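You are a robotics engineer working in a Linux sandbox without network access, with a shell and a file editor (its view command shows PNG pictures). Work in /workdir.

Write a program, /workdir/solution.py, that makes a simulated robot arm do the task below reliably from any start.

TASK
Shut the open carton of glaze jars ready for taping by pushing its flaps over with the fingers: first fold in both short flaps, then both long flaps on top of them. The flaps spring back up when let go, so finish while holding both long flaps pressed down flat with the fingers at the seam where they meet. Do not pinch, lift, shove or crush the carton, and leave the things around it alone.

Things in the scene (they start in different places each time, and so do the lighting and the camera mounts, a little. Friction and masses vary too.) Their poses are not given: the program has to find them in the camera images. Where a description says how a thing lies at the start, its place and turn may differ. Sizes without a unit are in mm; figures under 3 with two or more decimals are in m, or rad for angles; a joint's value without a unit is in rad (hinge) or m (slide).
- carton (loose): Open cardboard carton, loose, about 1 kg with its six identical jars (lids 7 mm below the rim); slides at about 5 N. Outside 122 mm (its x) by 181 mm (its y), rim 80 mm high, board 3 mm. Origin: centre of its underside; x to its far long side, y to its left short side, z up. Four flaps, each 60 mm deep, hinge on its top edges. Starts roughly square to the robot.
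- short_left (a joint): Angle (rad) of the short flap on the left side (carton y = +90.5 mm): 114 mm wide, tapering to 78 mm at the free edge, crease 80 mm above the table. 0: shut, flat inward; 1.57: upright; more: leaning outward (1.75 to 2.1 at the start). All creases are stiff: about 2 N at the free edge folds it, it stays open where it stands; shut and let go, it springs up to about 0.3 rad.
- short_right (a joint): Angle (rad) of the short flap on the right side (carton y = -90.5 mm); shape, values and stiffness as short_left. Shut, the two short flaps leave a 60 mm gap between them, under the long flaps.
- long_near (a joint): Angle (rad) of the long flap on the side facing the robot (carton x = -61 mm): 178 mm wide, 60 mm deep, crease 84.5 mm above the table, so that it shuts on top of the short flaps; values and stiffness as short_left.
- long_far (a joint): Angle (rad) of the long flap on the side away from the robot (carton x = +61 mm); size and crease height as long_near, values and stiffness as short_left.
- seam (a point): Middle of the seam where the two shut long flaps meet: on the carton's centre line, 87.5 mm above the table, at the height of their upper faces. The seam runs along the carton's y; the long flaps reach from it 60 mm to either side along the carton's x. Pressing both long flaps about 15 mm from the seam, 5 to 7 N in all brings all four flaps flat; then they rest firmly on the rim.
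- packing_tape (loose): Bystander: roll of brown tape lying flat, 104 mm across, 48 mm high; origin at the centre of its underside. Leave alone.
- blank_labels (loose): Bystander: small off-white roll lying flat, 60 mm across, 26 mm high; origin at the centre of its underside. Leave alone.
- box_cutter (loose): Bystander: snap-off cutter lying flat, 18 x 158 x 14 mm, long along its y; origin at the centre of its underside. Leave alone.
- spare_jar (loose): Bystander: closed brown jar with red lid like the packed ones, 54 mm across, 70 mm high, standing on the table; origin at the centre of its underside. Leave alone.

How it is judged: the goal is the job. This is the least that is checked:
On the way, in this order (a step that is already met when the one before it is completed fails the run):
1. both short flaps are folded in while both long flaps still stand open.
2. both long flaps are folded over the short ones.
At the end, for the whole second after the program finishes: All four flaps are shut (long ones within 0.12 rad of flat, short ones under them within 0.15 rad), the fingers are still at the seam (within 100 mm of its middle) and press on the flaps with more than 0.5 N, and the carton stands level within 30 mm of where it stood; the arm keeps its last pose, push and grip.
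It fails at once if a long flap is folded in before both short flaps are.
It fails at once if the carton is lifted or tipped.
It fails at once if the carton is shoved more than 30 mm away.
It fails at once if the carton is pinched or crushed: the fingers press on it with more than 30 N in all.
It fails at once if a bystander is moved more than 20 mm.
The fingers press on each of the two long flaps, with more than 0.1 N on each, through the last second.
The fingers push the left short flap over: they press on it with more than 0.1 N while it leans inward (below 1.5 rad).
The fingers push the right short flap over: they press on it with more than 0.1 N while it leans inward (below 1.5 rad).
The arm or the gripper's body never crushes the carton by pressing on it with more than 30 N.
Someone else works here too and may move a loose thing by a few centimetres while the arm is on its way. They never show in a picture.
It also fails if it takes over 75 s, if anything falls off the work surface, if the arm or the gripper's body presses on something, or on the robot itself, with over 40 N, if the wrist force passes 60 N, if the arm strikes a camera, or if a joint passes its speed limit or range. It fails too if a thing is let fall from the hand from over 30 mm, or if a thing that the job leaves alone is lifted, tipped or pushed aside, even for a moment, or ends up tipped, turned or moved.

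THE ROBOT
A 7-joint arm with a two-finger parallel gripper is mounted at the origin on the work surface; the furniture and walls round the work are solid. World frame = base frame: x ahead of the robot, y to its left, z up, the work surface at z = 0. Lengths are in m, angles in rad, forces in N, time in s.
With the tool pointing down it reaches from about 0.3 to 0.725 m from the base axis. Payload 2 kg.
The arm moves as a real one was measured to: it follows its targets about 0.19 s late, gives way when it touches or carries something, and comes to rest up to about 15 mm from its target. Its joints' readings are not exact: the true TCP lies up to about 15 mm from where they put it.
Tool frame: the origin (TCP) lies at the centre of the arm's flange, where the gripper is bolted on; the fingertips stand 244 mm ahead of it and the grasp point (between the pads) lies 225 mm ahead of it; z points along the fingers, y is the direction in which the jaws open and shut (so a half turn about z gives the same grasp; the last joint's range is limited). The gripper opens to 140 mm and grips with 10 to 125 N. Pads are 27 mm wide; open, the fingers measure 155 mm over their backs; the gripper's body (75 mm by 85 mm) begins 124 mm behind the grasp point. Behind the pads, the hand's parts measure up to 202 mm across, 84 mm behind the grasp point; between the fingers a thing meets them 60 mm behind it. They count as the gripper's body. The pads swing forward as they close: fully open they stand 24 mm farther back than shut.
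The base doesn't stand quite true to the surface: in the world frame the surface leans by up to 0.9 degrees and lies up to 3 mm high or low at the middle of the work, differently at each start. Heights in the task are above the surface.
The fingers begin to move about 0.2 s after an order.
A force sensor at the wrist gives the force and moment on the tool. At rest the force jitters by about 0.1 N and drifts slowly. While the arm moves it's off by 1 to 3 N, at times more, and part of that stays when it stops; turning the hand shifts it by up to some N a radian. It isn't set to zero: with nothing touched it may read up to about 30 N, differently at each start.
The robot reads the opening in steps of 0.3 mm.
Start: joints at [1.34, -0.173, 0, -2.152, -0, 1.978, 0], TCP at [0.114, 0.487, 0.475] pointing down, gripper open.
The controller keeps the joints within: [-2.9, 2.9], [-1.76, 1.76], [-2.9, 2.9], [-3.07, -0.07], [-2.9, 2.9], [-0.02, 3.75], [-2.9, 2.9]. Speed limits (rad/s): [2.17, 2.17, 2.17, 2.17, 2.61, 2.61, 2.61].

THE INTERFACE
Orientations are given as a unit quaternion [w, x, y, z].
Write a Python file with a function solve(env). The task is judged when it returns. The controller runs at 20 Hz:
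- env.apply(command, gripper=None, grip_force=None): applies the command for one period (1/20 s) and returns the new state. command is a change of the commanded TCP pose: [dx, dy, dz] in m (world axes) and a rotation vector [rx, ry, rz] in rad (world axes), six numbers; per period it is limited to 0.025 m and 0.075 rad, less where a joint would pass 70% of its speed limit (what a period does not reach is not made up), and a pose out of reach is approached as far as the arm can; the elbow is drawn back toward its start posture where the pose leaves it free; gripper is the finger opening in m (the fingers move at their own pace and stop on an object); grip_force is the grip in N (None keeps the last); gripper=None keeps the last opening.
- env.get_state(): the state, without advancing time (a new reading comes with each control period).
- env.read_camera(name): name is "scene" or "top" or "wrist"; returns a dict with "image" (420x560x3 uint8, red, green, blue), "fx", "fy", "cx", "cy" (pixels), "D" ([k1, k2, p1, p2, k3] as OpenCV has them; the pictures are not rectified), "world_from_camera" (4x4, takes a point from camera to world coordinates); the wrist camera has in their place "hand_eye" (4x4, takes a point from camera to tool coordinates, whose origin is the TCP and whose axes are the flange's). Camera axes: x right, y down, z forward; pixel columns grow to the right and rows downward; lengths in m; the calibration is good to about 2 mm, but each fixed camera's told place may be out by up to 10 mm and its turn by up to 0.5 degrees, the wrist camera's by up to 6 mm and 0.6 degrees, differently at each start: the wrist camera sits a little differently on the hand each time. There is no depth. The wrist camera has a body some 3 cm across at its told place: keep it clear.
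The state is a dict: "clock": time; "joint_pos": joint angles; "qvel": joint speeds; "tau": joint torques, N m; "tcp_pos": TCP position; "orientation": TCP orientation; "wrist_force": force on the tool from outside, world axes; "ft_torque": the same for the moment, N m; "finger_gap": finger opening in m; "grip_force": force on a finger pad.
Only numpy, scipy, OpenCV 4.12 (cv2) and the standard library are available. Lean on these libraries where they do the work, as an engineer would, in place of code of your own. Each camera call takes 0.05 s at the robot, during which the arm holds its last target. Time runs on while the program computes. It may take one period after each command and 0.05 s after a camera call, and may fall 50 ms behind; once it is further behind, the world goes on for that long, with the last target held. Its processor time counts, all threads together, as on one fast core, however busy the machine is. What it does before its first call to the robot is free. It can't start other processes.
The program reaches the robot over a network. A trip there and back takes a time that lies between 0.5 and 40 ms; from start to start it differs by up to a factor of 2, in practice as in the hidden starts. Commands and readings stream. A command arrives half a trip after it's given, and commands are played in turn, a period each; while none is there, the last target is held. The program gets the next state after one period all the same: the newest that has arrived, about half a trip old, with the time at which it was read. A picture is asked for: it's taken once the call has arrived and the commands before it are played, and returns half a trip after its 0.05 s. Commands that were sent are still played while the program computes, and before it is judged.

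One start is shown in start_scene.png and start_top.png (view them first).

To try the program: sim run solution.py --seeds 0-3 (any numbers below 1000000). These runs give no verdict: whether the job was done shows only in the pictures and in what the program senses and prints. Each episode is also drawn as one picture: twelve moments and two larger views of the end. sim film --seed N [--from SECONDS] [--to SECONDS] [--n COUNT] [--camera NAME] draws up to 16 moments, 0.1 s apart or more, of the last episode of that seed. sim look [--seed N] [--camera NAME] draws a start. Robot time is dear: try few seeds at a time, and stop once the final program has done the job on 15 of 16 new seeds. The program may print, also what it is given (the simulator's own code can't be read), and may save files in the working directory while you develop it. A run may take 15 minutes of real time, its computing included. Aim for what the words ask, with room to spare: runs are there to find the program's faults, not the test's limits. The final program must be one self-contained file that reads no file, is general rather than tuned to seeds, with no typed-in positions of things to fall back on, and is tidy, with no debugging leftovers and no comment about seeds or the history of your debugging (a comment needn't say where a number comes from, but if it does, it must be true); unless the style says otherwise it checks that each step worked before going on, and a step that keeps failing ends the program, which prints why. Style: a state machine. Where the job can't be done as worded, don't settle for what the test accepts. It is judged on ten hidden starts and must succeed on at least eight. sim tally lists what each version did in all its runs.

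View /workdir/start_scene.png

View /workdir/start_top.png

```bash
cd /workdir; ls -la; sim --help; sim run --help; sim look --help; sim film --help; nproc; python3 -V
```

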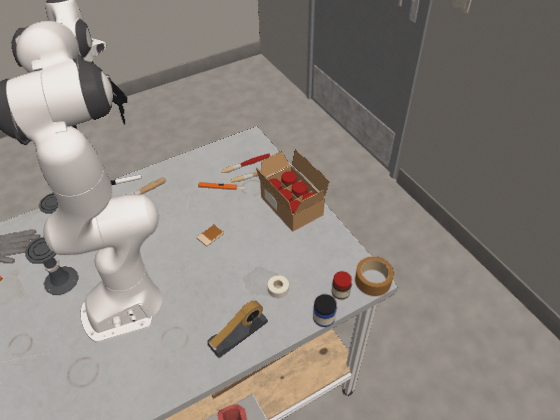

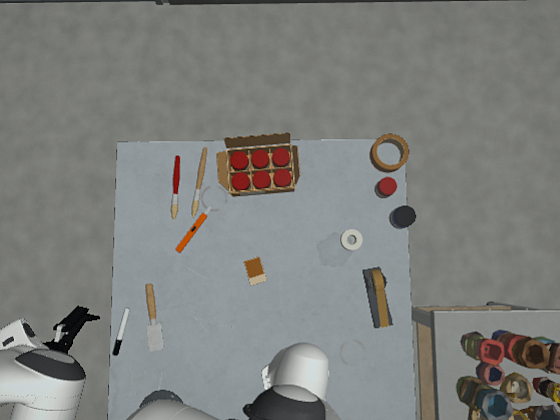

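```text
total 588
drwxr-xr-x  3 agent agent   4096 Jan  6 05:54 .
drwxr-xr-x 23 root  root    4096 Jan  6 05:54 ..
drwxr-xr-x  2 agent agent   4096 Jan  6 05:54 pics
-rw-r--r--  1 agent agent 289618 Jan  1  1970 start_scene.png
-rw-r--r--  1 agent agent 296091 Jan  1  1970 start_top.png
usage: sim [-h] {run,look,film,tally} ...

positional arguments:
  {run,look,film,tally}

options:
  -h, --help            show this help message and exit
usage: sim run [-h] [--seeds SEEDS] [--film] program

positional arguments:
  program

options:
  -h, --help     show this help message and exit
  --seeds SEEDS
  --film
usage: sim look [-h] [--seed SEED] [--camera CAMERA]

options:
  -h, --help       show this help message and exit
  --seed SEED
  --camera CAMERA
usage: sim film [-h] [--seed SEED] [--from START] [--to STOP] [--n N]
                [--camera CAMERA]

options:
  -h, --help       show this help message and exit
  --seed SEED
  --from START
  --to STOP
  --n N
  --camera CAMERA
4
Python 3.13.15
```

```bash
cd /workdir; for s in 1 2 3 4; do for c in top scene; do sim look --seed $s --camera $c; done; done; sim look --seed 1 --camera wrist; ls pics; python3 -c "import scipy,cv2,numpy;print(scipy.__version__,numpy.__version__)"; python3 -c "import matplotlib"; python3 -c "import mujoco"
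```

```text
picture: /workdir/pics/look_1.png
picture: /workdir/pics/look_2.png
picture: /workdir/pics/look_3.png
picture: /workdir/pics/look_4.png
picture: /workdir/pics/look_5.png
picture: /workdir/pics/look_6.png
picture: /workdir/pics/look_7.png
picture: /workdir/pics/look_8.png
picture: /workdir/pics/look_9.png
look_1.png
look_2.png
look_3.png
look_4.png
look_5.png
look_6.png
look_7.png
look_8.png
look_9.png
1.16.1 2.3.5
Traceback (most recent call last):
  File "<string>", line 1, in <module>
    import matplotlib
ModuleNotFoundError: No module named 'matplotlib'
```

```bash
cd /workdir; python3 -c "
import cv2,numpy as np
I=[cv2.imread(f'pics/look_{i}.png') for i in range(1,10)]
print([i.shape for i in I])
cv2.imwrite('m.png',np.vstack([np.hstack(I[0:8:2][:2]+I[1:8:2][:1]),np.hstack(I[0:8:2][2:]+I[8:9]),np.hstack(I[3:8:2])]))"; python3 -c "import mujoco; print(mujoco.__version__)"; pip list 2>/dev/null
```

View /workdir/m.png

```text
[(420, 560, 3), (420, 560, 3), (420, 560, 3), (420, 560, 3), (420, 560, 3), (420, 560, 3), (420, 560, 3), (420, 560, 3), (420, 560, 3)]
3.10.0
```

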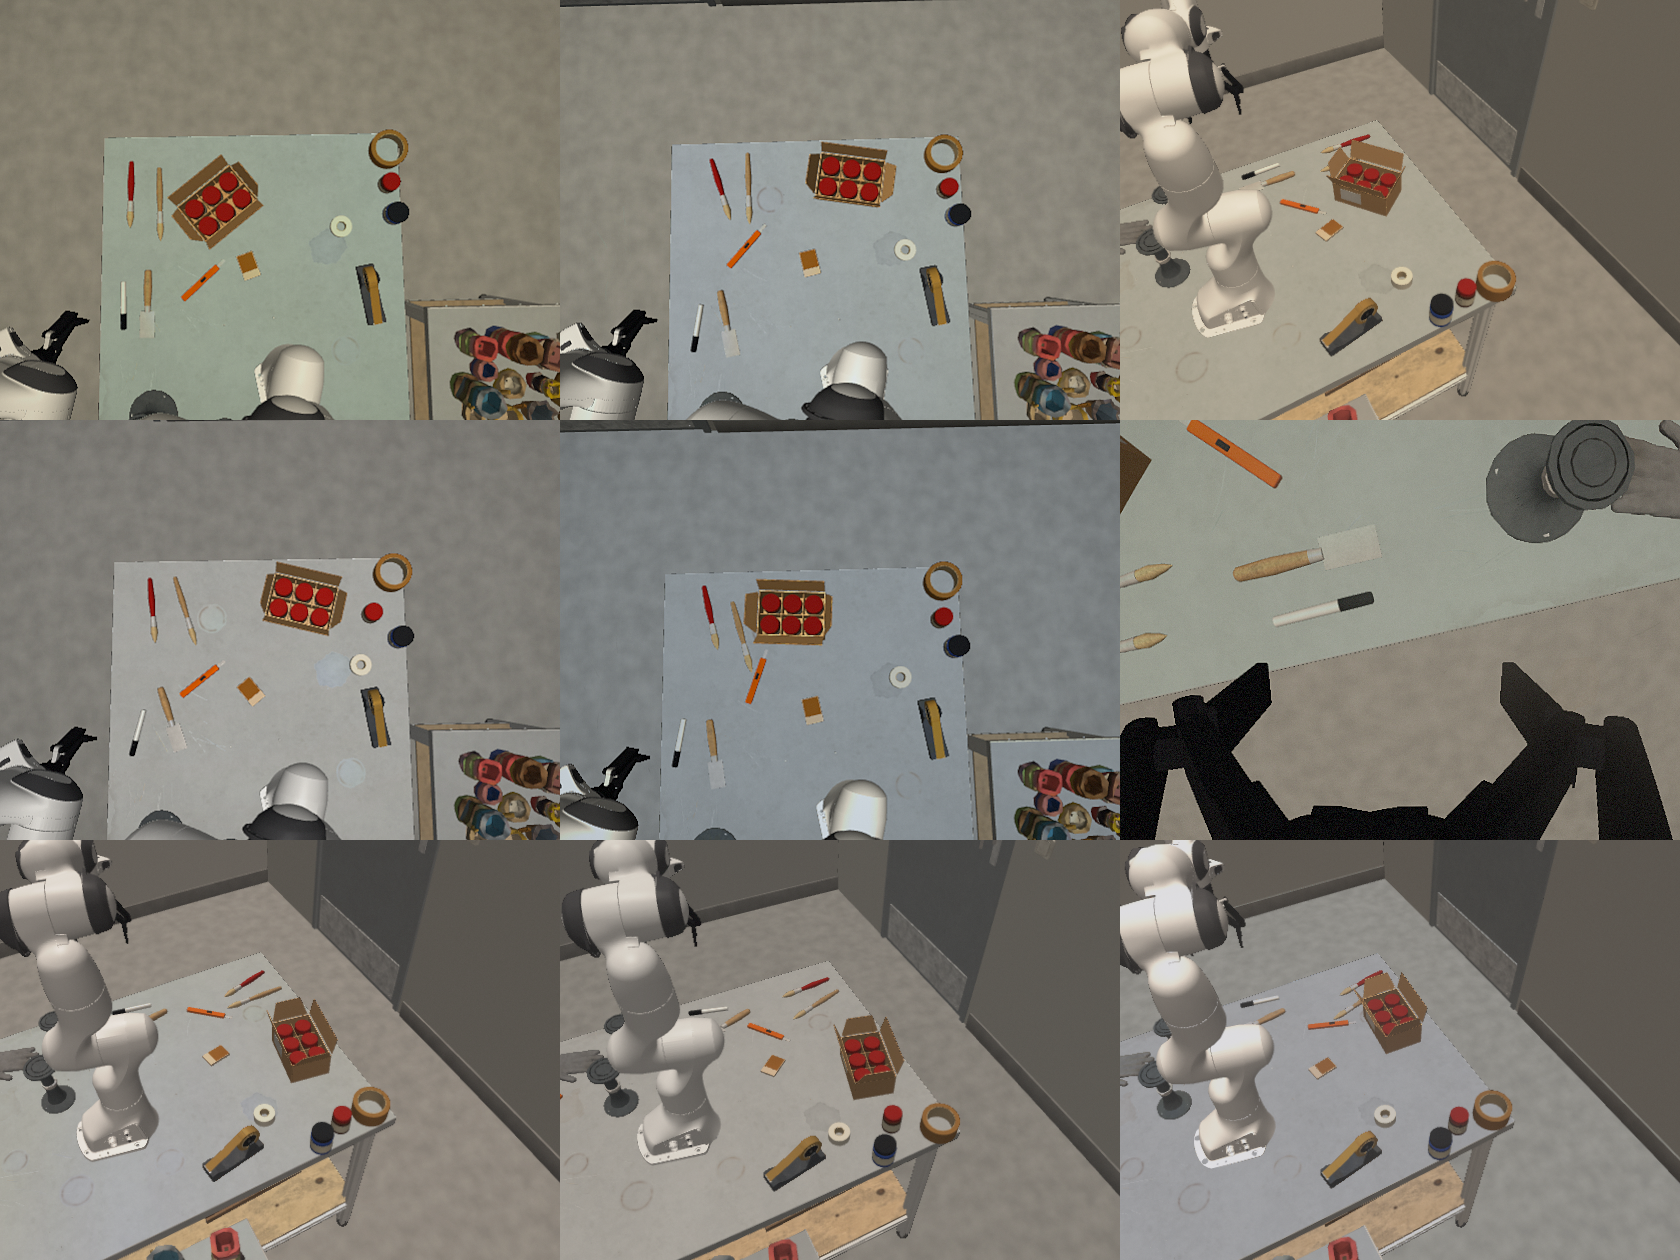

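```bash
cd /workdir; mkdir -p dev data; cat > dev/dump.py <<'E'
import pickle, numpy as np, os, time
def solve(env):
    np.set_printoptions(precision=4,suppress=True)
    print(env.get_state())
    d={n:env.read_camera(n) for n in ("top","scene","wrist")}
    for n in d: print(n,{k:v for k,v in d[n].items() if k!='image'})
    pickle.dump((env.get_state(),d),open('/workdir/data/dump.pkl','wb'))
    print(os.getcwd())
E
sim run dev/dump.py --seeds 1; ls data
```

```text
seed 1: ran (1.47 s)
  peaks (forces smoothed over 0.04 s; joint_speed as a share of its limit): {'wrist_N': 0.06, 'joint_speed': 0.0}
  printed:
    {'clock': 0.0, 'joint_pos': array([ 1.34  , -0.1742, -0.0003, -2.151 ,  0.    ,  1.9786, -0.    ]), 'qvel': array([-0.0019, -0.0001,  0.0022,  0.0022,  0.0016,  0.0022,  0.0007]), 'tau': array([ -0.2972, -25.0614,  -0.4916,  23.7177,   0.6649,   2.4935,
            -0.0392]), 'tcp_pos': array([0.1146, 0.4867, 0.4759]), 'orientation': array([-0.0006,  0.7839,  0.6209,  0.0007]), 'wrist_force': array([  2.0739, -13.3365,  -6.0346]), 'ft_torque': array([-0.1562,  0.0303, -0.1361]), 'grip_force': 0.0, 'finger_gap': 0.139988}
    top {'fx': 487.58037804158045, 'fy': 487.58037804158045, 'cx': 282.8757094920457, 'cy': 206.88509290192934, 'D': array([0.0039, 0.    , 0.    , 0.    , 0.    ]), 'world_from_camera': array([[-0.019 , -0.9957,  0.0906,  0.318 ],
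           [-0.9998,  0.0187, -0.0048,  0.0253],
           [ 0.0031, -0.0907, -0.9959,  1.3797],
           [ 0.    ,  0.    ,  0.    ,  1.    ]])}
    scene {'fx': 488.31059415151003, 'fy': 488.31059415151003, 'cx': 277.40570013299856, 'cy': 208.3463491818315, 'D': array([-0.0718,  0.    ,  0.    ,  0.    ,  0.    ]), 'world_from_camera': array([[ 0.8768, -0.3668,  0.311 ,  0.0382],
           [-0.4807, -0.6512,  0.5873, -0.815 ],
           [-0.0129, -0.6644, -0.7473,  1.1496],
           [ 0.    ,  0.    ,  0.    ,  1.    ]])}
    wrist {'fx': 351.58121970084585, 'fy': 351.58121970084585, 'cx': 277.58557277547936, 'cy': 212.89594899029908, 'D': array([-0.0916,  0.    ,  0.    ,  0.    ,  0.    ]), 'hand_eye': array([[-0.    ,  0.9755,  0.22  , -0.073 ],
           [-1.    ,  0.0002, -0.0008, -0.0045],
           [-0.0008, -0.22  ,  0.9755,  0.0191],
           [ 0.    ,  0.    ,  0.    ,  1.    ]])}
    /workdir
1 run
dump.pkl
```

```bash
cd /workdir; cat > dev/a.py <<'E'
import pickle,cv2,numpy as np
np.set_printoptions(precision=4,suppress=True)
s,d=pickle.load(open('data/dump.pkl','rb'))
c=d['top']
def bp(c,uv,z):
    K=np.array([[c['fx'],0,c['cx']],[0,c['fy'],c['cy']],[0,0,1]])
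    n=cv2.undistortPoints(np.array(uv,float).reshape(-1,1,2),K,np.array(c['D'])).reshape(-1,2)
    T=c['world_from_camera'];r=np.c_[n,np.ones(len(n))]@T[:3,:3].T
    return T[:3,3]+r*((z-T[2,3])/r[:,2])[:,None]
for f in (1,3,5,7):
    im=cv2.imread(f'pics/look_{f}.png').astype(float)
    m=(im[...,2]>2.8*im[...,1])&(im[...,2]>50)
    n,l,st,ce=cv2.connectedComponentsWithStats(m.astype(np.uint8),connectivity=4)
    k=[i for i in range(1,n) if st[i,4]>100 and ce[i,1]<280]
    print(np.c_[bp(c,ce[k],.073),st[k,4]])
im=d['top']['image'][140:260,150:290,::-1]
cv2.imwrite('m.png',cv2.resize(im,None,fx=7,fy=7,interpolation=cv2.INTER_CUBIC))
E
python3 dev/a.py
```

View /workdir/m.png

```text
[[  0.5155   0.4283   0.073  188.    ]
 [  0.509    0.1666   0.073  272.    ]
 [  0.5015  -0.2739   0.073  253.    ]
 [  0.473    0.212    0.073  273.    ]
 [  0.463    0.1309   0.073  266.    ]
 [  0.4376   0.2582   0.073  276.    ]
 [  0.4266   0.1763   0.073  266.    ]
 [  0.3909   0.2214   0.073  272.    ]]
[[  0.5504   0.0503   0.073  255.    ]
 [  0.5241   0.3586   0.073  165.    ]
 [  0.5414  -0.0059   0.073  250.    ]
 [  0.5329  -0.0619   0.073  253.    ]
 [  0.4936   0.0595   0.073  251.    ]
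 [  0.4867  -0.268    0.073  254.    ]
 [  0.4855   0.0038   0.073  250.    ]
 [  0.4771  -0.0525   0.073  253.    ]]
[[  0.5232   0.3732   0.073  170.    ]
 [  0.5463   0.0158   0.073  257.    ]
 [  0.5318  -0.0399   0.073  254.    ]
 [  0.5176  -0.0946   0.073  251.    ]
 [  0.4901   0.0303   0.073  252.    ]
 [  0.4764  -0.0247   0.073  254.    ]
 [  0.4744  -0.2257   0.073  250.    ]
 [  0.4626  -0.0798   0.073  254.    ]]
[[  0.5041   0.3831   0.073  181.    ]
 [  0.5068   0.213    0.073  269.    ]
 [  0.5036   0.1554   0.073  278.    ]
 [  0.5004   0.0973   0.073  269.    ]
 [  0.4607  -0.2519   0.073  256.    ]
 [  0.4487   0.2169   0.073  278.    ]
 [  0.4456   0.1591   0.073  272.    ]
 [  0.4428   0.1011   0.073  264.    ]]
```

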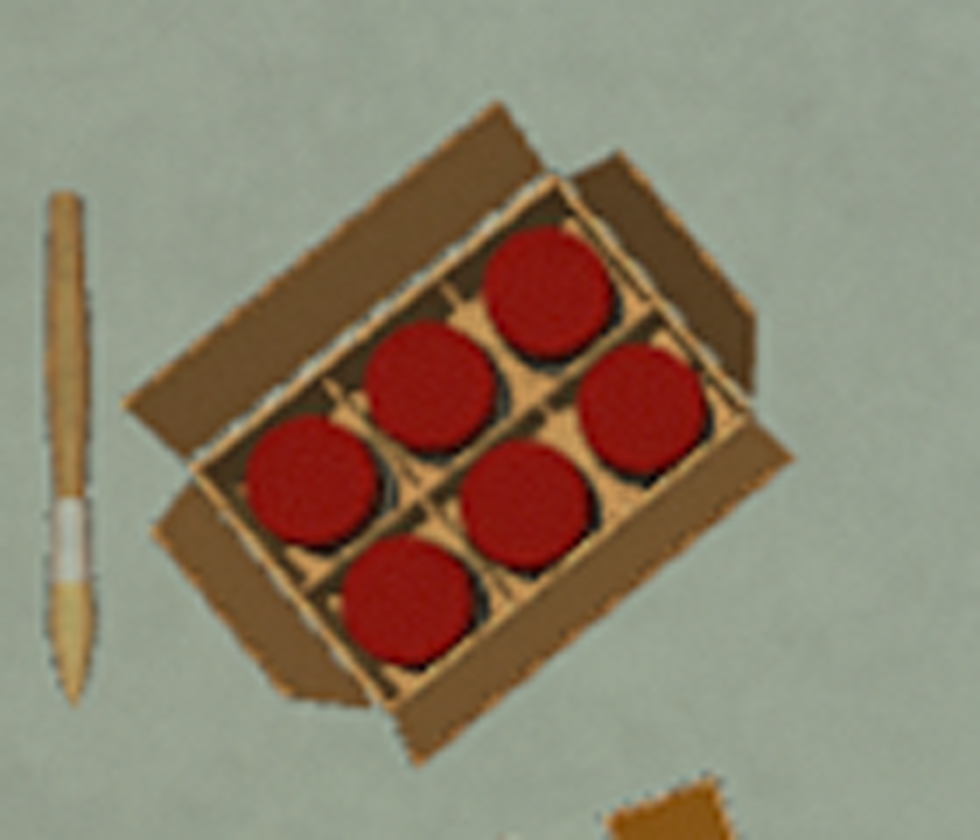

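```bash
cd /workdir; cat > dev/explore.py <<'E'
import pickle, numpy as np, cv2
from scipy.spatial.transform import Rotation as Ro
def solve(env):
    log=[];pics=[]
    s=env.get_state()
    P=s['tcp_pos'].copy(); q=s['orientation']; R=Ro.from_quat([*q[1:],q[0]])
    c=np.array([0.450,0.194]); yaw=np.arctan2(0.1309-0.1666,0.463-0.509)+np.pi
    C=Ro.from_euler('z',yaw)
    D=C*Ro.from_matrix(np.array([[0,1,0],[1,0,0],[0,0,-1.]]))
    def go(p,T,g=None,hold=1.0,Rt=D):
        nonlocal P,R
        p=np.r_[c,0]+C.apply(p)+[0,0,.244]
        n=int(T*20);p0=P.copy();R0=R;rv=(Rt*R.inv()).as_rotvec()
        for i in range(1,n+1+int(hold*20)):
            u=min(1,i/n);u=u*u*(3-2*u)
            pn=p0+(p-p0)*u;Rn=Ro.from_rotvec(rv*u)*R0
            s=env.apply(np.r_[pn-P,(Rn*R.inv()).as_rotvec()],gripper=g)
            P,R=pn,Rn;log.append((P.copy(),R.as_quat(),s))
    def snap():
        pics.append((env.get_state(),{n:env.read_camera(n) for n in ('wrist','top','scene')}))
    go([0,0.06,.22],2.5);snap()
    go([0,0.06,.17],1,0.03,1.5);snap()
    go([0,0.0,.17],1,0.0);snap()
    go([0,0.13,.17],2);snap()
    go([0,-0.13,.17],4);snap()
    go([0.1,0,.17],2);snap()
    go([-0.1,0,.17],3);snap()
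    pickle.dump((log,pics),open('/workdir/data/explore.pkl','wb'))
E
sim run dev/explore.py --seeds 1
cat > dev/a.py <<'E'
import pickle,cv2,numpy as np
from scipy.spatial.transform import Rotation as Ro
np.set_printoptions(precision=1,suppress=True,linewidth=170)
log,pics=pickle.load(open('data/explore.pkl','rb'))
for P,q,s in log[::5]:
    o=s['orientation'];R=Ro.from_quat([*o[1:],o[0]])
    print(f"{s['clock']:.2f}",P*1e3,(s['tcp_pos']-P)*1e3,(R*Ro.from_quat(q).inv()).as_rotvec()*1e3,s['wrist_force'],round(s['finger_gap']*1e3,1))
I=[p[1]['wrist']['image'][...,::-1] for p in pics]+[pics[1][1][n]['image'][...,::-1] for n in('top','scene')]
cv2.imwrite('m.png',np.vstack([np.hstack(I[i:i+3]) for i in (0,3,6)]))
E
python3 dev/a.py
```

View /workdir/m.png

```text
seed 1: ran (25.55 s)
  peaks (forces smoothed over 0.04 s; joint_speed as a share of its limit): {'wrist_N': 0.68, 'joint_speed': 0.37}
seed 1 drawn, picture: /workdir/pics/film_2_1.png
1 run
0.05 [114.9 486.4 475.9] [-0.4  0.3  0. ] [ 0.  -0.  -1.1] [  2.  -13.3  -5.9] 140.0
0.30 [126.4 477.  475.4] [-10.3   9.4   0.5] [  0.2   0.5 -34.4] [  1.5 -12.9  -5.9] 140.0
0.55 [151.6 456.3 474.4] [-19.5  23.9  -0.2] [ -2.4   5.2 -70.9] [  2.2 -11.4  -5.2] 140.0
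0.80 [186.7 427.4 473. ] [-23.8  32.1  -0.6] [ -5.7  10.6 -99.2] [  1.7 -13.4  -5.9] 140.0
1.05 [228.3 393.3 471.4] [-26.7  35.    0.5] [  -6.3   10.8 -117. ] [  1.  -13.1  -4.7] 140.0
1.30 [272.8 356.7 469.6] [-27.8  34.7   1. ] [  -6.5   11.3 -125.5] [  1.9 -12.5  -3.9] 140.0
1.55 [316.6 320.8 467.8] [-27.1  31.9   1.3] [  -6.    12.6 -124.8] [  2.7 -11.5  -5.9] 140.0
1.80 [356.1 288.3 466.3] [-25.3  26.4   0.7] [  -5.9   16.1 -114.5] [  1.9 -10.9  -4.6] 140.0
2.05 [387.7 262.4 465. ] [-24.4  16.9   0.2] [  2.3  18.4 -94.2] [  2.9 -11.8  -5.9] 140.0
2.30 [407.8 245.9 464.2] [-19.4   7.3   1. ] [  8.9  15.8 -64.6] [  4.4 -11.5  -5.9] 140.0
2.55 [413.2 241.4 464. ] [-8.  -1.6  0.3] [  2.8  10.7 -27. ] [  3.2 -11.5  -6.7] 140.0
2.80 [413.2 241.4 464. ] [-3.3 -4.1 -0.6] [ -5.9   7.2 -11.6] [  2.9 -11.5  -6.1] 140.0
3.05 [413.2 241.4 464. ] [-4.  -2.8 -0.4] [-13.3   2.3  -7. ] [  2.8 -11.6  -6.2] 140.0
3.30 [413.2 241.4 464. ] [-3.9 -3.  -0.2] [-15.    1.2  -6.6] [  2.6 -11.6  -6.1] 140.0
3.73 [413.2 241.4 463.6] [-3.8 -3.1  0. ] [-16.    1.1  -6.7] [  2.8 -11.3  -6.3] 140.0
3.98 [413.2 241.4 453.2] [-3.2 -2.8  9.7] [-15.4   0.3  -6.8] [  2.6 -11.   -6.3] 119.8
4.23 [413.2 241.4 435.3] [-0.3 -0.9 18.4] [-15.6  -1.7  -7. ] [  3.5 -12.1  -6.4] 57.2
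4.48 [413.2 241.4 419.2] [ 0.8 -0.1 15. ] [-18.   -0.2  -6.7] [  3.  -11.4  -5.9] 30.0
4.73 [413.2 241.4 414. ] [ 0.9 -0.1  5.1] [-20.1   2.   -6.6] [  3.3 -11.4  -6.1] 30.0
4.98 [413.2 241.4 414. ] [ 1.  -0.1  2. ] [-20.9   3.2  -6.7] [  2.9 -12.1  -5.5] 30.0
5.23 [413.2 241.4 414. ] [ 1.  -0.2  2.2] [-20.4   2.8  -6.8] [  3.2 -11.3  -5.6] 30.0
5.48 [413.2 241.4 414. ] [ 0.9 -0.2  2.5] [-20.1   2.5  -6.8] [  3.1 -11.3  -5.7] 30.0
5.73 [413.2 241.4 414. ] [ 0.9 -0.2  2.7] [-19.8   2.3  -6.8] [  3.  -11.5  -5.6] 30.0
5.98 [413.2 241.4 414. ] [ 0.9 -0.3  2.8] [-19.6   2.1  -6.8] [  2.7 -11.7  -5.6] 30.0
6.42 [413.5 241.1 414. ] [0.6 0.  3. ] [-19.5   1.9  -6.9] [  2.8 -11.6  -5.7] 30.0
6.67 [421.2 231.2 414. ] [-6.   8.1  3. ] [-19.7   2.   -6.3] [  2.5 -11.4  -5.2] 9.8
6.92 [434.4 214.2 414. ] [-12.   13.2   2.1] [-19.4   1.7  -6.1] [  1.9 -10.7  -6.6] 0.0
7.17 [446.2 198.9 414. ] [-13.    9.8   0.4] [-17.7   2.   -6.9] [  2.4 -10.7  -6.6] 0.0
7.42 [450. 194. 414.] [-7.1  0.6  0.2] [-17.4   2.2  -7.3] [  3.  -12.2  -6.2] 0.0
7.67 [450. 194. 414.] [-4.  -2.6 -0.1] [-17.6   2.5  -7. ] [  3.  -11.8  -6.1] 0.0
7.92 [450. 194. 414.] [-4.  -2.2 -0.1] [-17.3   2.8  -6.5] [  2.8 -11.6  -6. ] 0.0
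8.17 [450. 194. 414.] [-4.  -2.2 -0. ] [-17.3   2.6  -6.4] [  3.2 -11.6  -5.9] 0.0
8.59 [449.9 194.2 414. ] [-3.8 -2.4 -0.1] [-17.5   2.7  -6.5] [  3.2 -11.6  -5.9] 0.0
8.84 [445.2 200.2 414. ] [ 0.4 -7.5 -0. ] [-17.2   2.8  -5.2] [  3.3 -12.2  -5.6] 0.0
9.09 [435.2 213.  414. ] [  6.8 -12.3   0.1] [-15.2   3.3   8.4] [  3.1 -12.1  -6.6] 0.0
9.34 [421.9 230.2 414. ] [ 13.3 -15.2   0.3] [-14.4   3.   16.6] [  2.6 -12.1  -6. ] 0.0
9.59 [407.2 249.2 414. ] [ 17.9 -15.8  -0.4] [-15.5   3.6  16.7] [  2.9 -11.   -5.4] 0.0
9.84 [392.8 267.8 414. ] [ 19.  -13.5  -2. ] [-17.3   6.1  17.3] [  3.3 -12.   -5.3] 0.0
10.09 [380.6 283.4 414. ] [ 17.3 -10.5  -2.2] [-17.6   6.   17.5] [  4.  -11.4  -6.2] 0.0
10.34 [372.5 293.8 414. ] [13.8 -6.4 -1.8] [-17.5   5.   17.4] [  3.7 -12.1  -5.8] 0.0
10.59 [370.3 296.7 414. ] [ 9.3 -0.8 -1.8] [-17.7   4.5  17. ] [  3.3 -11.2  -6.4] 0.0
10.84 [370.3 296.7 414. ] [ 8.1  0.8 -1.8] [-17.7   4.4  16.4] [  3.2 -11.7  -6.2] 0.0
11.09 [370.3 296.7 414. ] [ 7.9  0.9 -1.8] [-17.7   4.4  16.1] [  3.2 -11.8  -6.2] 0.0
11.34 [370.3 296.7 414. ] [ 7.5  1.5 -1.8] [-17.7   4.4  16.3] [  3.1 -11.6  -6.4] 0.0
11.77 [370.4 296.6 414. ] [ 7.4  1.7 -1.8] [-16.9   4.9  16. ] [  3.5 -11.8  -6.2] 0.0
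12.02 [372.9 293.4 414. ] [ 5.2  4.4 -1.8] [-16.6   5.3  14.8] [  3.8 -12.   -6.3] 0.0
12.27 [378.5 286.1 414. ] [ 2.4  8.  -1.8] [-15.2   6.4   5.5] [  3.  -11.   -6.5] 0.0
12.52 [386.9 275.3 414. ] [-0.7 11.8 -1.7] [-12.6   8.3  -8.5] [  2.4 -11.1  -4.6] 0.0
12.77 [397.5 261.7 414. ] [-3.7 15.  -1.7] [ -8.8  11.1 -11.1] [  2.  -12.1  -5.3] 0.0
13.02 [409.9 245.7 414. ] [-6.  16.  -1.7] [ -5.2  13.5 -12.5] [  2.5 -12.4  -5.7] 0.0
13.27 [423.6 228.1 414. ] [-8.6 15.7 -1.8] [ -1.5  15.8 -13.9] [  4.1 -10.4  -6.1] 0.0
13.52 [438.1 209.4 414. ] [-12.2  14.9  -1.9] [  2.6  17.6 -14.9] [  3.  -11.6  -6.3] 0.0
13.77 [453.  190.1 414. ] [-15.8  13.8  -0.4] [  7.   15.1 -15.2] [  3.9 -11.8  -6.4] 0.0
14.02 [467.8 171.1 414. ] [-17.1  13.4   0.7] [  9.8  12.2 -15.2] [  3.3 -12.5  -6.7] 0.0
14.27 [482.  152.7 414. ] [-16.8  13.1   0.4] [ 10.7  10.9 -15. ] [  2.8 -12.2  -5.5] 0.0
14.52 [495.3 135.7 414. ] [-15.9  12.3   0.2] [ 10.4   8.4 -14.5] [  2.4 -10.8  -6.2] 0.0
14.77 [507.  120.6 414. ] [-14.7  11.1   0.1] [  9.2   5.3 -13.7] [  3.4 -11.4  -6.7] 0.0
15.02 [516.8 108.  414. ] [-13.    9.5  -0.1] [  7.1   2.  -12.7] [  2.9 -12.9  -5.9] 0.0
15.27 [524.1  98.5 414. ] [-10.8   7.3  -0.3] [  4.8  -0.9 -11.8] [  2.7 -10.7  -6.3] 0.0
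15.52 [528.5  92.8 414. ] [-8.1  4.2 -0.6] [  2.9  -3.1 -11.3] [  3.  -11.3  -5.9] 0.0
15.77 [529.7  91.3 414. ] [-4.9  0.2 -0.9] [  1.6  -4.3 -11.5] [  3.  -11.1  -6.8] 0.0
16.02 [529.7  91.3 414. ] [-3.7 -0.5 -1. ] [  0.9  -4.6 -11.1] [  2.7 -11.6  -6.1] 0.0
16.27 [529.7  91.3 414. ] [-3.8 -0.  -1. ] [  0.7  -4.7 -10.2] [  2.4 -11.6  -6. ] 0.0
16.52 [529.7  91.3 414. ] [-3.8 -0.1 -1. ] [  0.5  -4.8 -10.4] [  2.3 -11.8  -6.2] 0.0
16.94 [529.7  91.6 414. ] [-3.8 -0.5 -1. ] [  0.2  -4.9 -10.5] [  2.5 -11.7  -5.9] 0.0
17.19 [529.7 101.3 414. ] [-3.8 -8.7 -0.9] [ 0.  -5.1 -7.9] [  2.7 -11.2  -6.7] 0.0
17.44 [529.6 121.7 414. ] [ -3.9 -18.4  -0.7] [-0.5 -6.5  9.6] [  2.8 -12.   -5.8] 0.0
17.69 [529.5 149.  414. ] [ -3.8 -25.4  -0.6] [-0.9 -8.9 14.6] [  3.3 -10.8  -6.2] 0.0
17.94 [529.3 179.5 414. ] [ -3.9 -27.6  -0.6] [  0.  -12.4  15.6] [  4.1 -11.   -6.3] 0.0
18.19 [529.2 209.1 414. ] [ -4.  -26.4  -0.7] [  2.8 -16.7  15.9] [  3.9 -11.3  -5. ] 0.0
18.44 [529.1 234.1 414. ] [ -3.8 -22.7  -1. ] [  6.8 -19.8  15.4] [  2.8 -11.   -5.2] 0.0
18.69 [529.  250.7 414. ] [ -3.5 -16.2  -1.1] [  9.4 -18.6  14.6] [  3.5 -12.   -5.5] 0.0
18.94 [529.  255.3 414. ] [-2.6 -7.  -1.3] [ 10.8 -17.3  13.8] [  3.  -11.9  -5.9] 0.0
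19.19 [529.  255.3 414. ] [-1.6 -4.1 -1.7] [ 10.9 -16.4  13.3] [  3.1 -12.   -6.1] 0.0
19.44 [529.  255.3 414. ] [-1.5 -4.  -1.6] [ 10.8 -16.3  13.3] [  3.2 -11.8  -6.3] 0.0
19.69 [529.  255.3 414. ] [-1.5 -3.9 -1.5] [ 10.9 -16.3  13.5] [  3.  -12.2  -5.8] 0.0
20.12 [528.9 255.2 414. ] [-1.6 -3.5 -1.6] [ 10.6 -16.4  14. ] [  2.9 -12.1  -6.1] 0.0
20.38 [524.6 251.9 414. ] [ 2.8 -0.4 -1.6] [ 10.1 -16.1  13.6] [  3.  -12.2  -6.1] 0.0
20.62 [515.  244.5 414. ] [12.6  5.7 -2. ] [  8.5 -13.6  11.2] [  3.  -12.6  -6. ] 0.0
20.88 [501.3 233.8 414. ] [21.5 11.  -4.7] [ 3.4 -5.4  6.3] [  2.3 -12.8  -6.8] 0.0
21.12 [484.5 220.8 414. ] [24.8 13.8 -4.2] [-2.7  2.6 -0.2] [  3.2 -10.9  -5.8] 0.0
21.38 [465.7 206.2 414. ] [25.8 15.6 -3.1] [-8.4 10.7 -8.1] [  2.5 -12.7  -6.3] 0.0
21.62 [446.1 190.9 414. ] [26.  16.5 -2.6] [-12.9  19.  -10.6] [  2.6 -12.6  -6.9] 0.0
21.88 [426.6 175.9 414. ] [25.4 16.8 -2.2] [-13.8  23.1 -10.6] [  3.2 -12.5  -5.7] 0.0
22.12 [408.5 161.8 414. ] [23.7 16.6 -2.1] [-12.3  25.5 -10.5] [  3.6 -11.3  -7.2] 0.0
22.38 [392.8 149.6 414. ] [21.3 14.9 -1.9] [ -9.7  26.6 -11. ] [  2.9 -12.4  -5.9] 0.0
22.62 [380.6 140.1 414. ] [17.9 12.6 -1.8] [ -6.1  25.4 -11.5] [  2.5 -11.9  -5.7] 0.0
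22.88 [373.  134.3 414. ] [13.3  9.7 -1.7] [ -2.6  22.6 -11.8] [  3.3 -11.4  -5.7] 0.0
23.12 [371.  132.7 414. ] [ 7.8  6.1 -1.5] [ -0.4  19.6 -11.7] [  2.5 -11.6  -6.6] 0.0
23.38 [371.  132.7 414. ] [ 5.4  4.6 -1.2] [  0.5  18.  -11.6] [  3.  -11.8  -5.8] 0.0
23.62 [371.  132.7 414. ] [ 5.4  4.3 -1.2] [  0.5  18.  -11.5] [  3.3 -11.7  -5.9] 0.0
23.88 [371.  132.7 414. ] [ 5.5  4.  -1.2] [  0.5  18.  -11.4] [  3.4 -11.4  -5.9] 0.0
```

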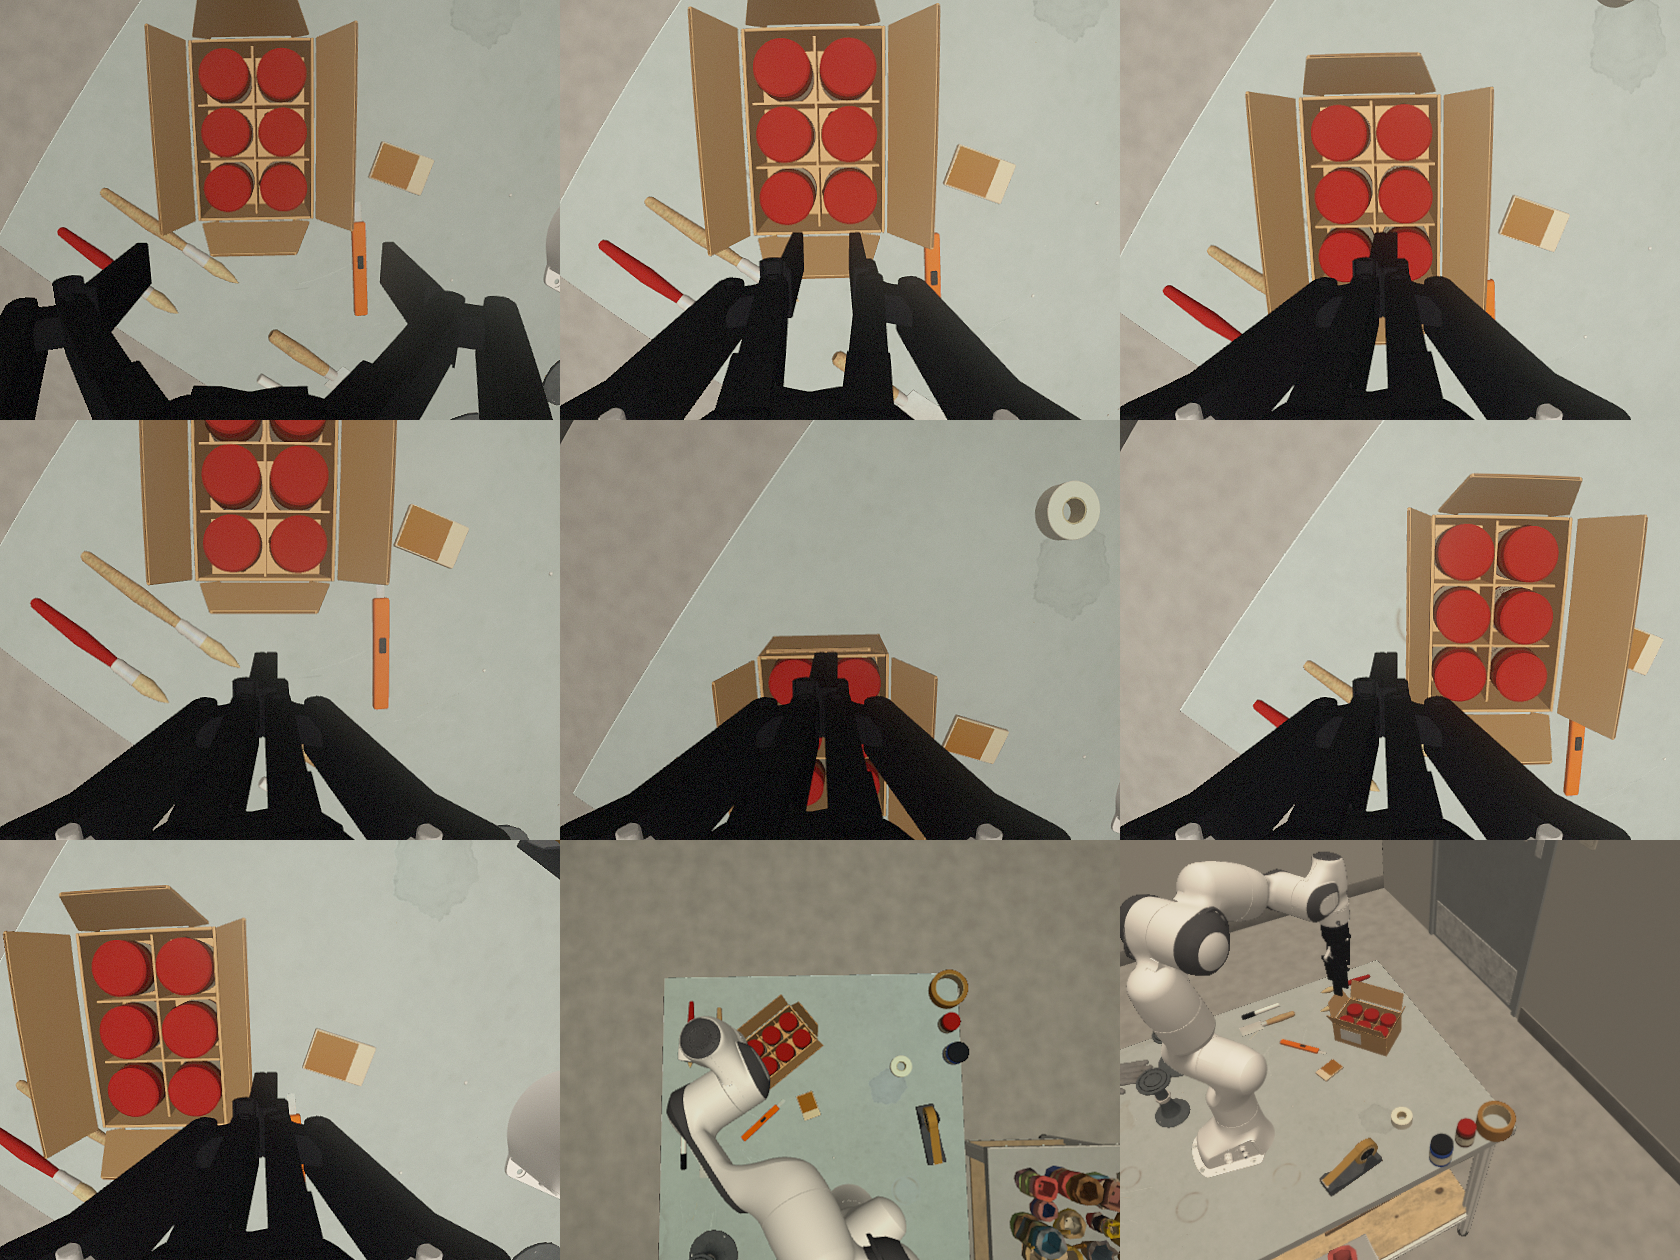

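```bash
cd /workdir; python3 -c "
import pickle,cv2,numpy as np
log,pics=pickle.load(open('data/explore.pkl','rb'))
im=pics[1][1]['wrist']['image'][0:300,110:400,::-1]
im2=pics[6][1]['wrist']['image'][20:320,0:290,::-1]
cv2.imwrite('m.png',cv2.resize(np.hstack([im,im2]),None,fx=3.4,fy=3.4,interpolation=cv2.INTER_CUBIC))
im=pics[1][1]['wrist']['image']
for p in [(70,225),(130,160),(130,350),(10,250),(255,270),(130,100),(260,225),(150,500),(95,240),(100,243)]: print(p,im[p])
"
```

View /workdir/m.png

```text
(70, 225) [175  61  51]
(130, 160) [145 113  78]
(130, 350) [157 123  83]
(10, 250) [116  86  56]
(255, 270) [165 131  87]
(130, 100) [189 192 179]
(260, 225) [20 28 20]
(150, 500) [189 193 179]
(95, 240) [69 29 11]
(100, 243) [163 124  84]
```

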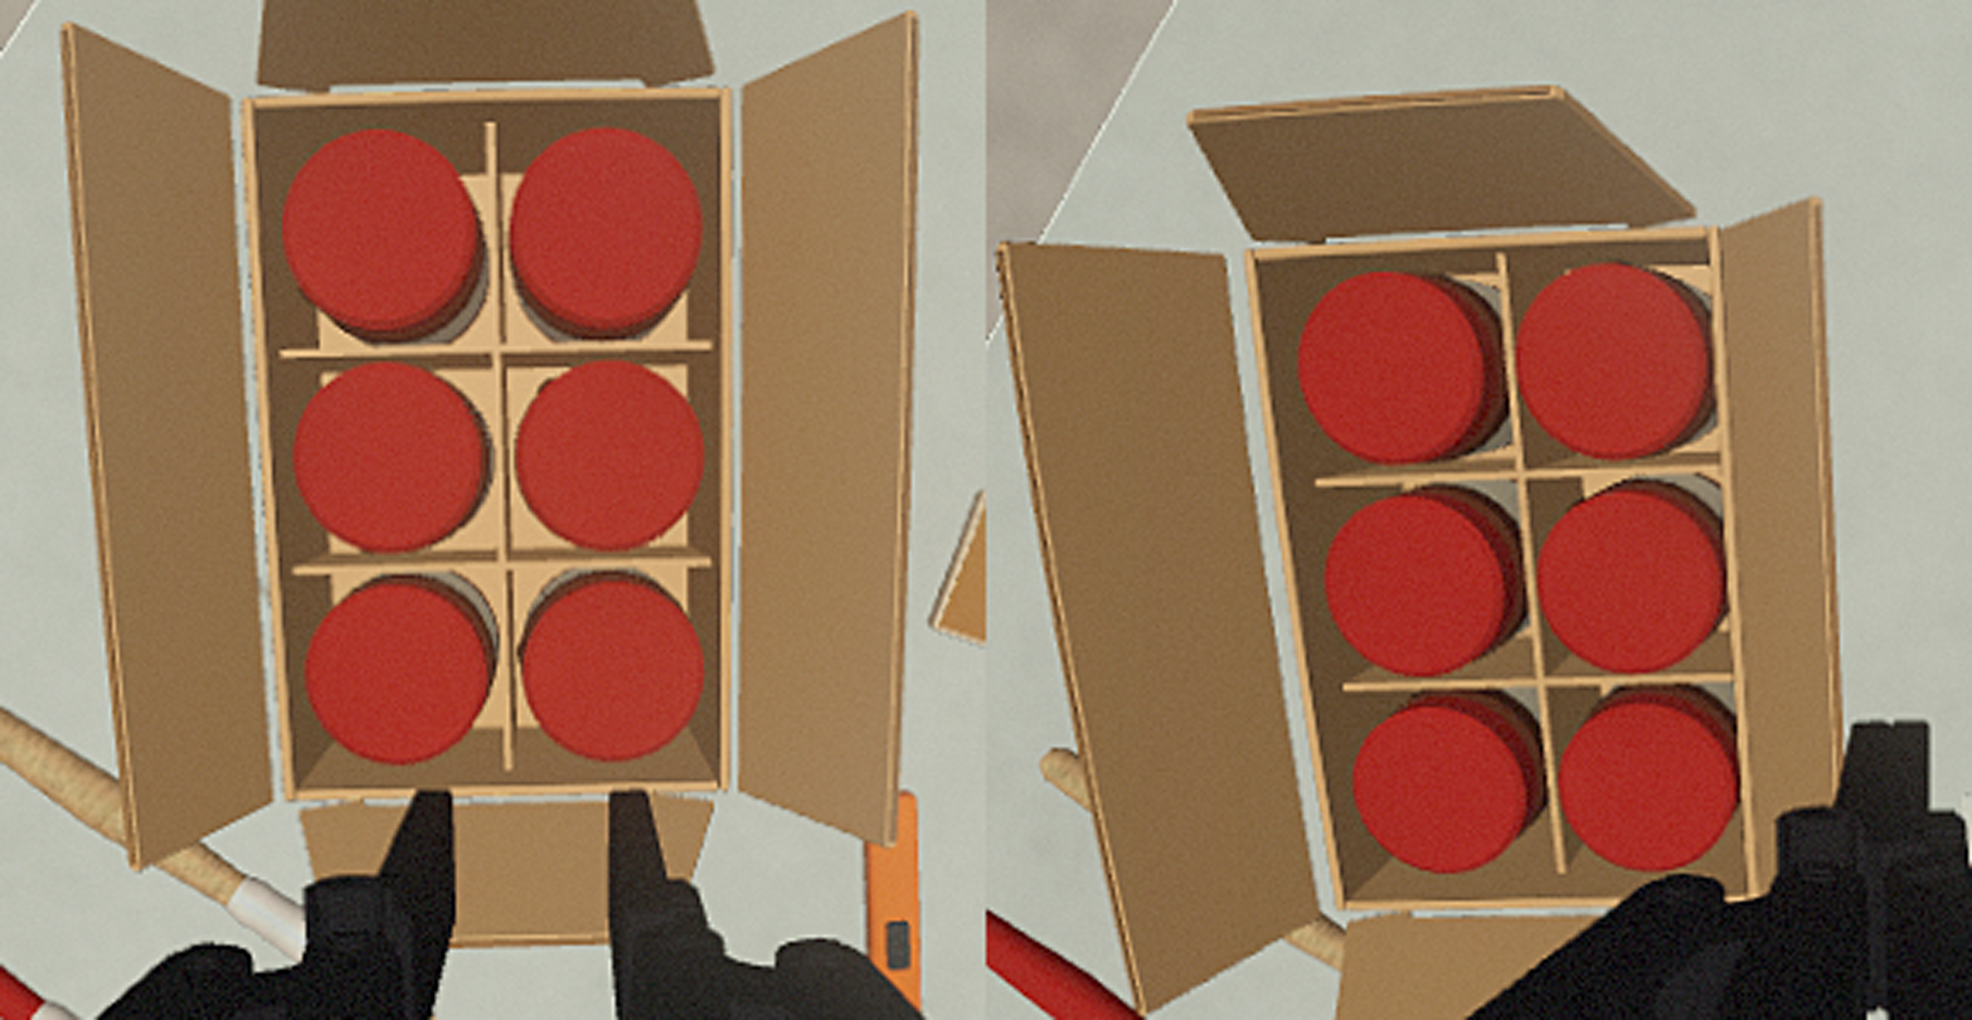

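```bash
cd /workdir; for s in 2 3 4 5 6 7 8 9; do sim look --seed $s --camera wrist; done >/dev/null; python3 -c "
import cv2,numpy as np
I=[cv2.imread(f'pics/look_{i}.png') for i in range(9,18)]
cv2.imwrite('m.png',np.vstack([np.hstack(I[i:i+3]) for i in (0,3,6)]))
cv2.imwrite('m2.png',cv2.resize(np.vstack([np.hstack([i[220:310,100:180],i[220:310,360:440]]) for i in I[:2]]),None,fx=6,fy=6,interpolation=cv2.INTER_NEAREST))
"; ls pics
```

View /workdir/m.png

View /workdir/m2.png

```text
film_2_1.png
look_1.png
look_10.png
look_11.png
look_12.png
look_13.png
look_14.png
look_15.png
look_16.png
look_17.png
look_2.png
look_3.png
look_4.png
look_5.png
look_6.png
look_7.png
look_8.png
look_9.png
```

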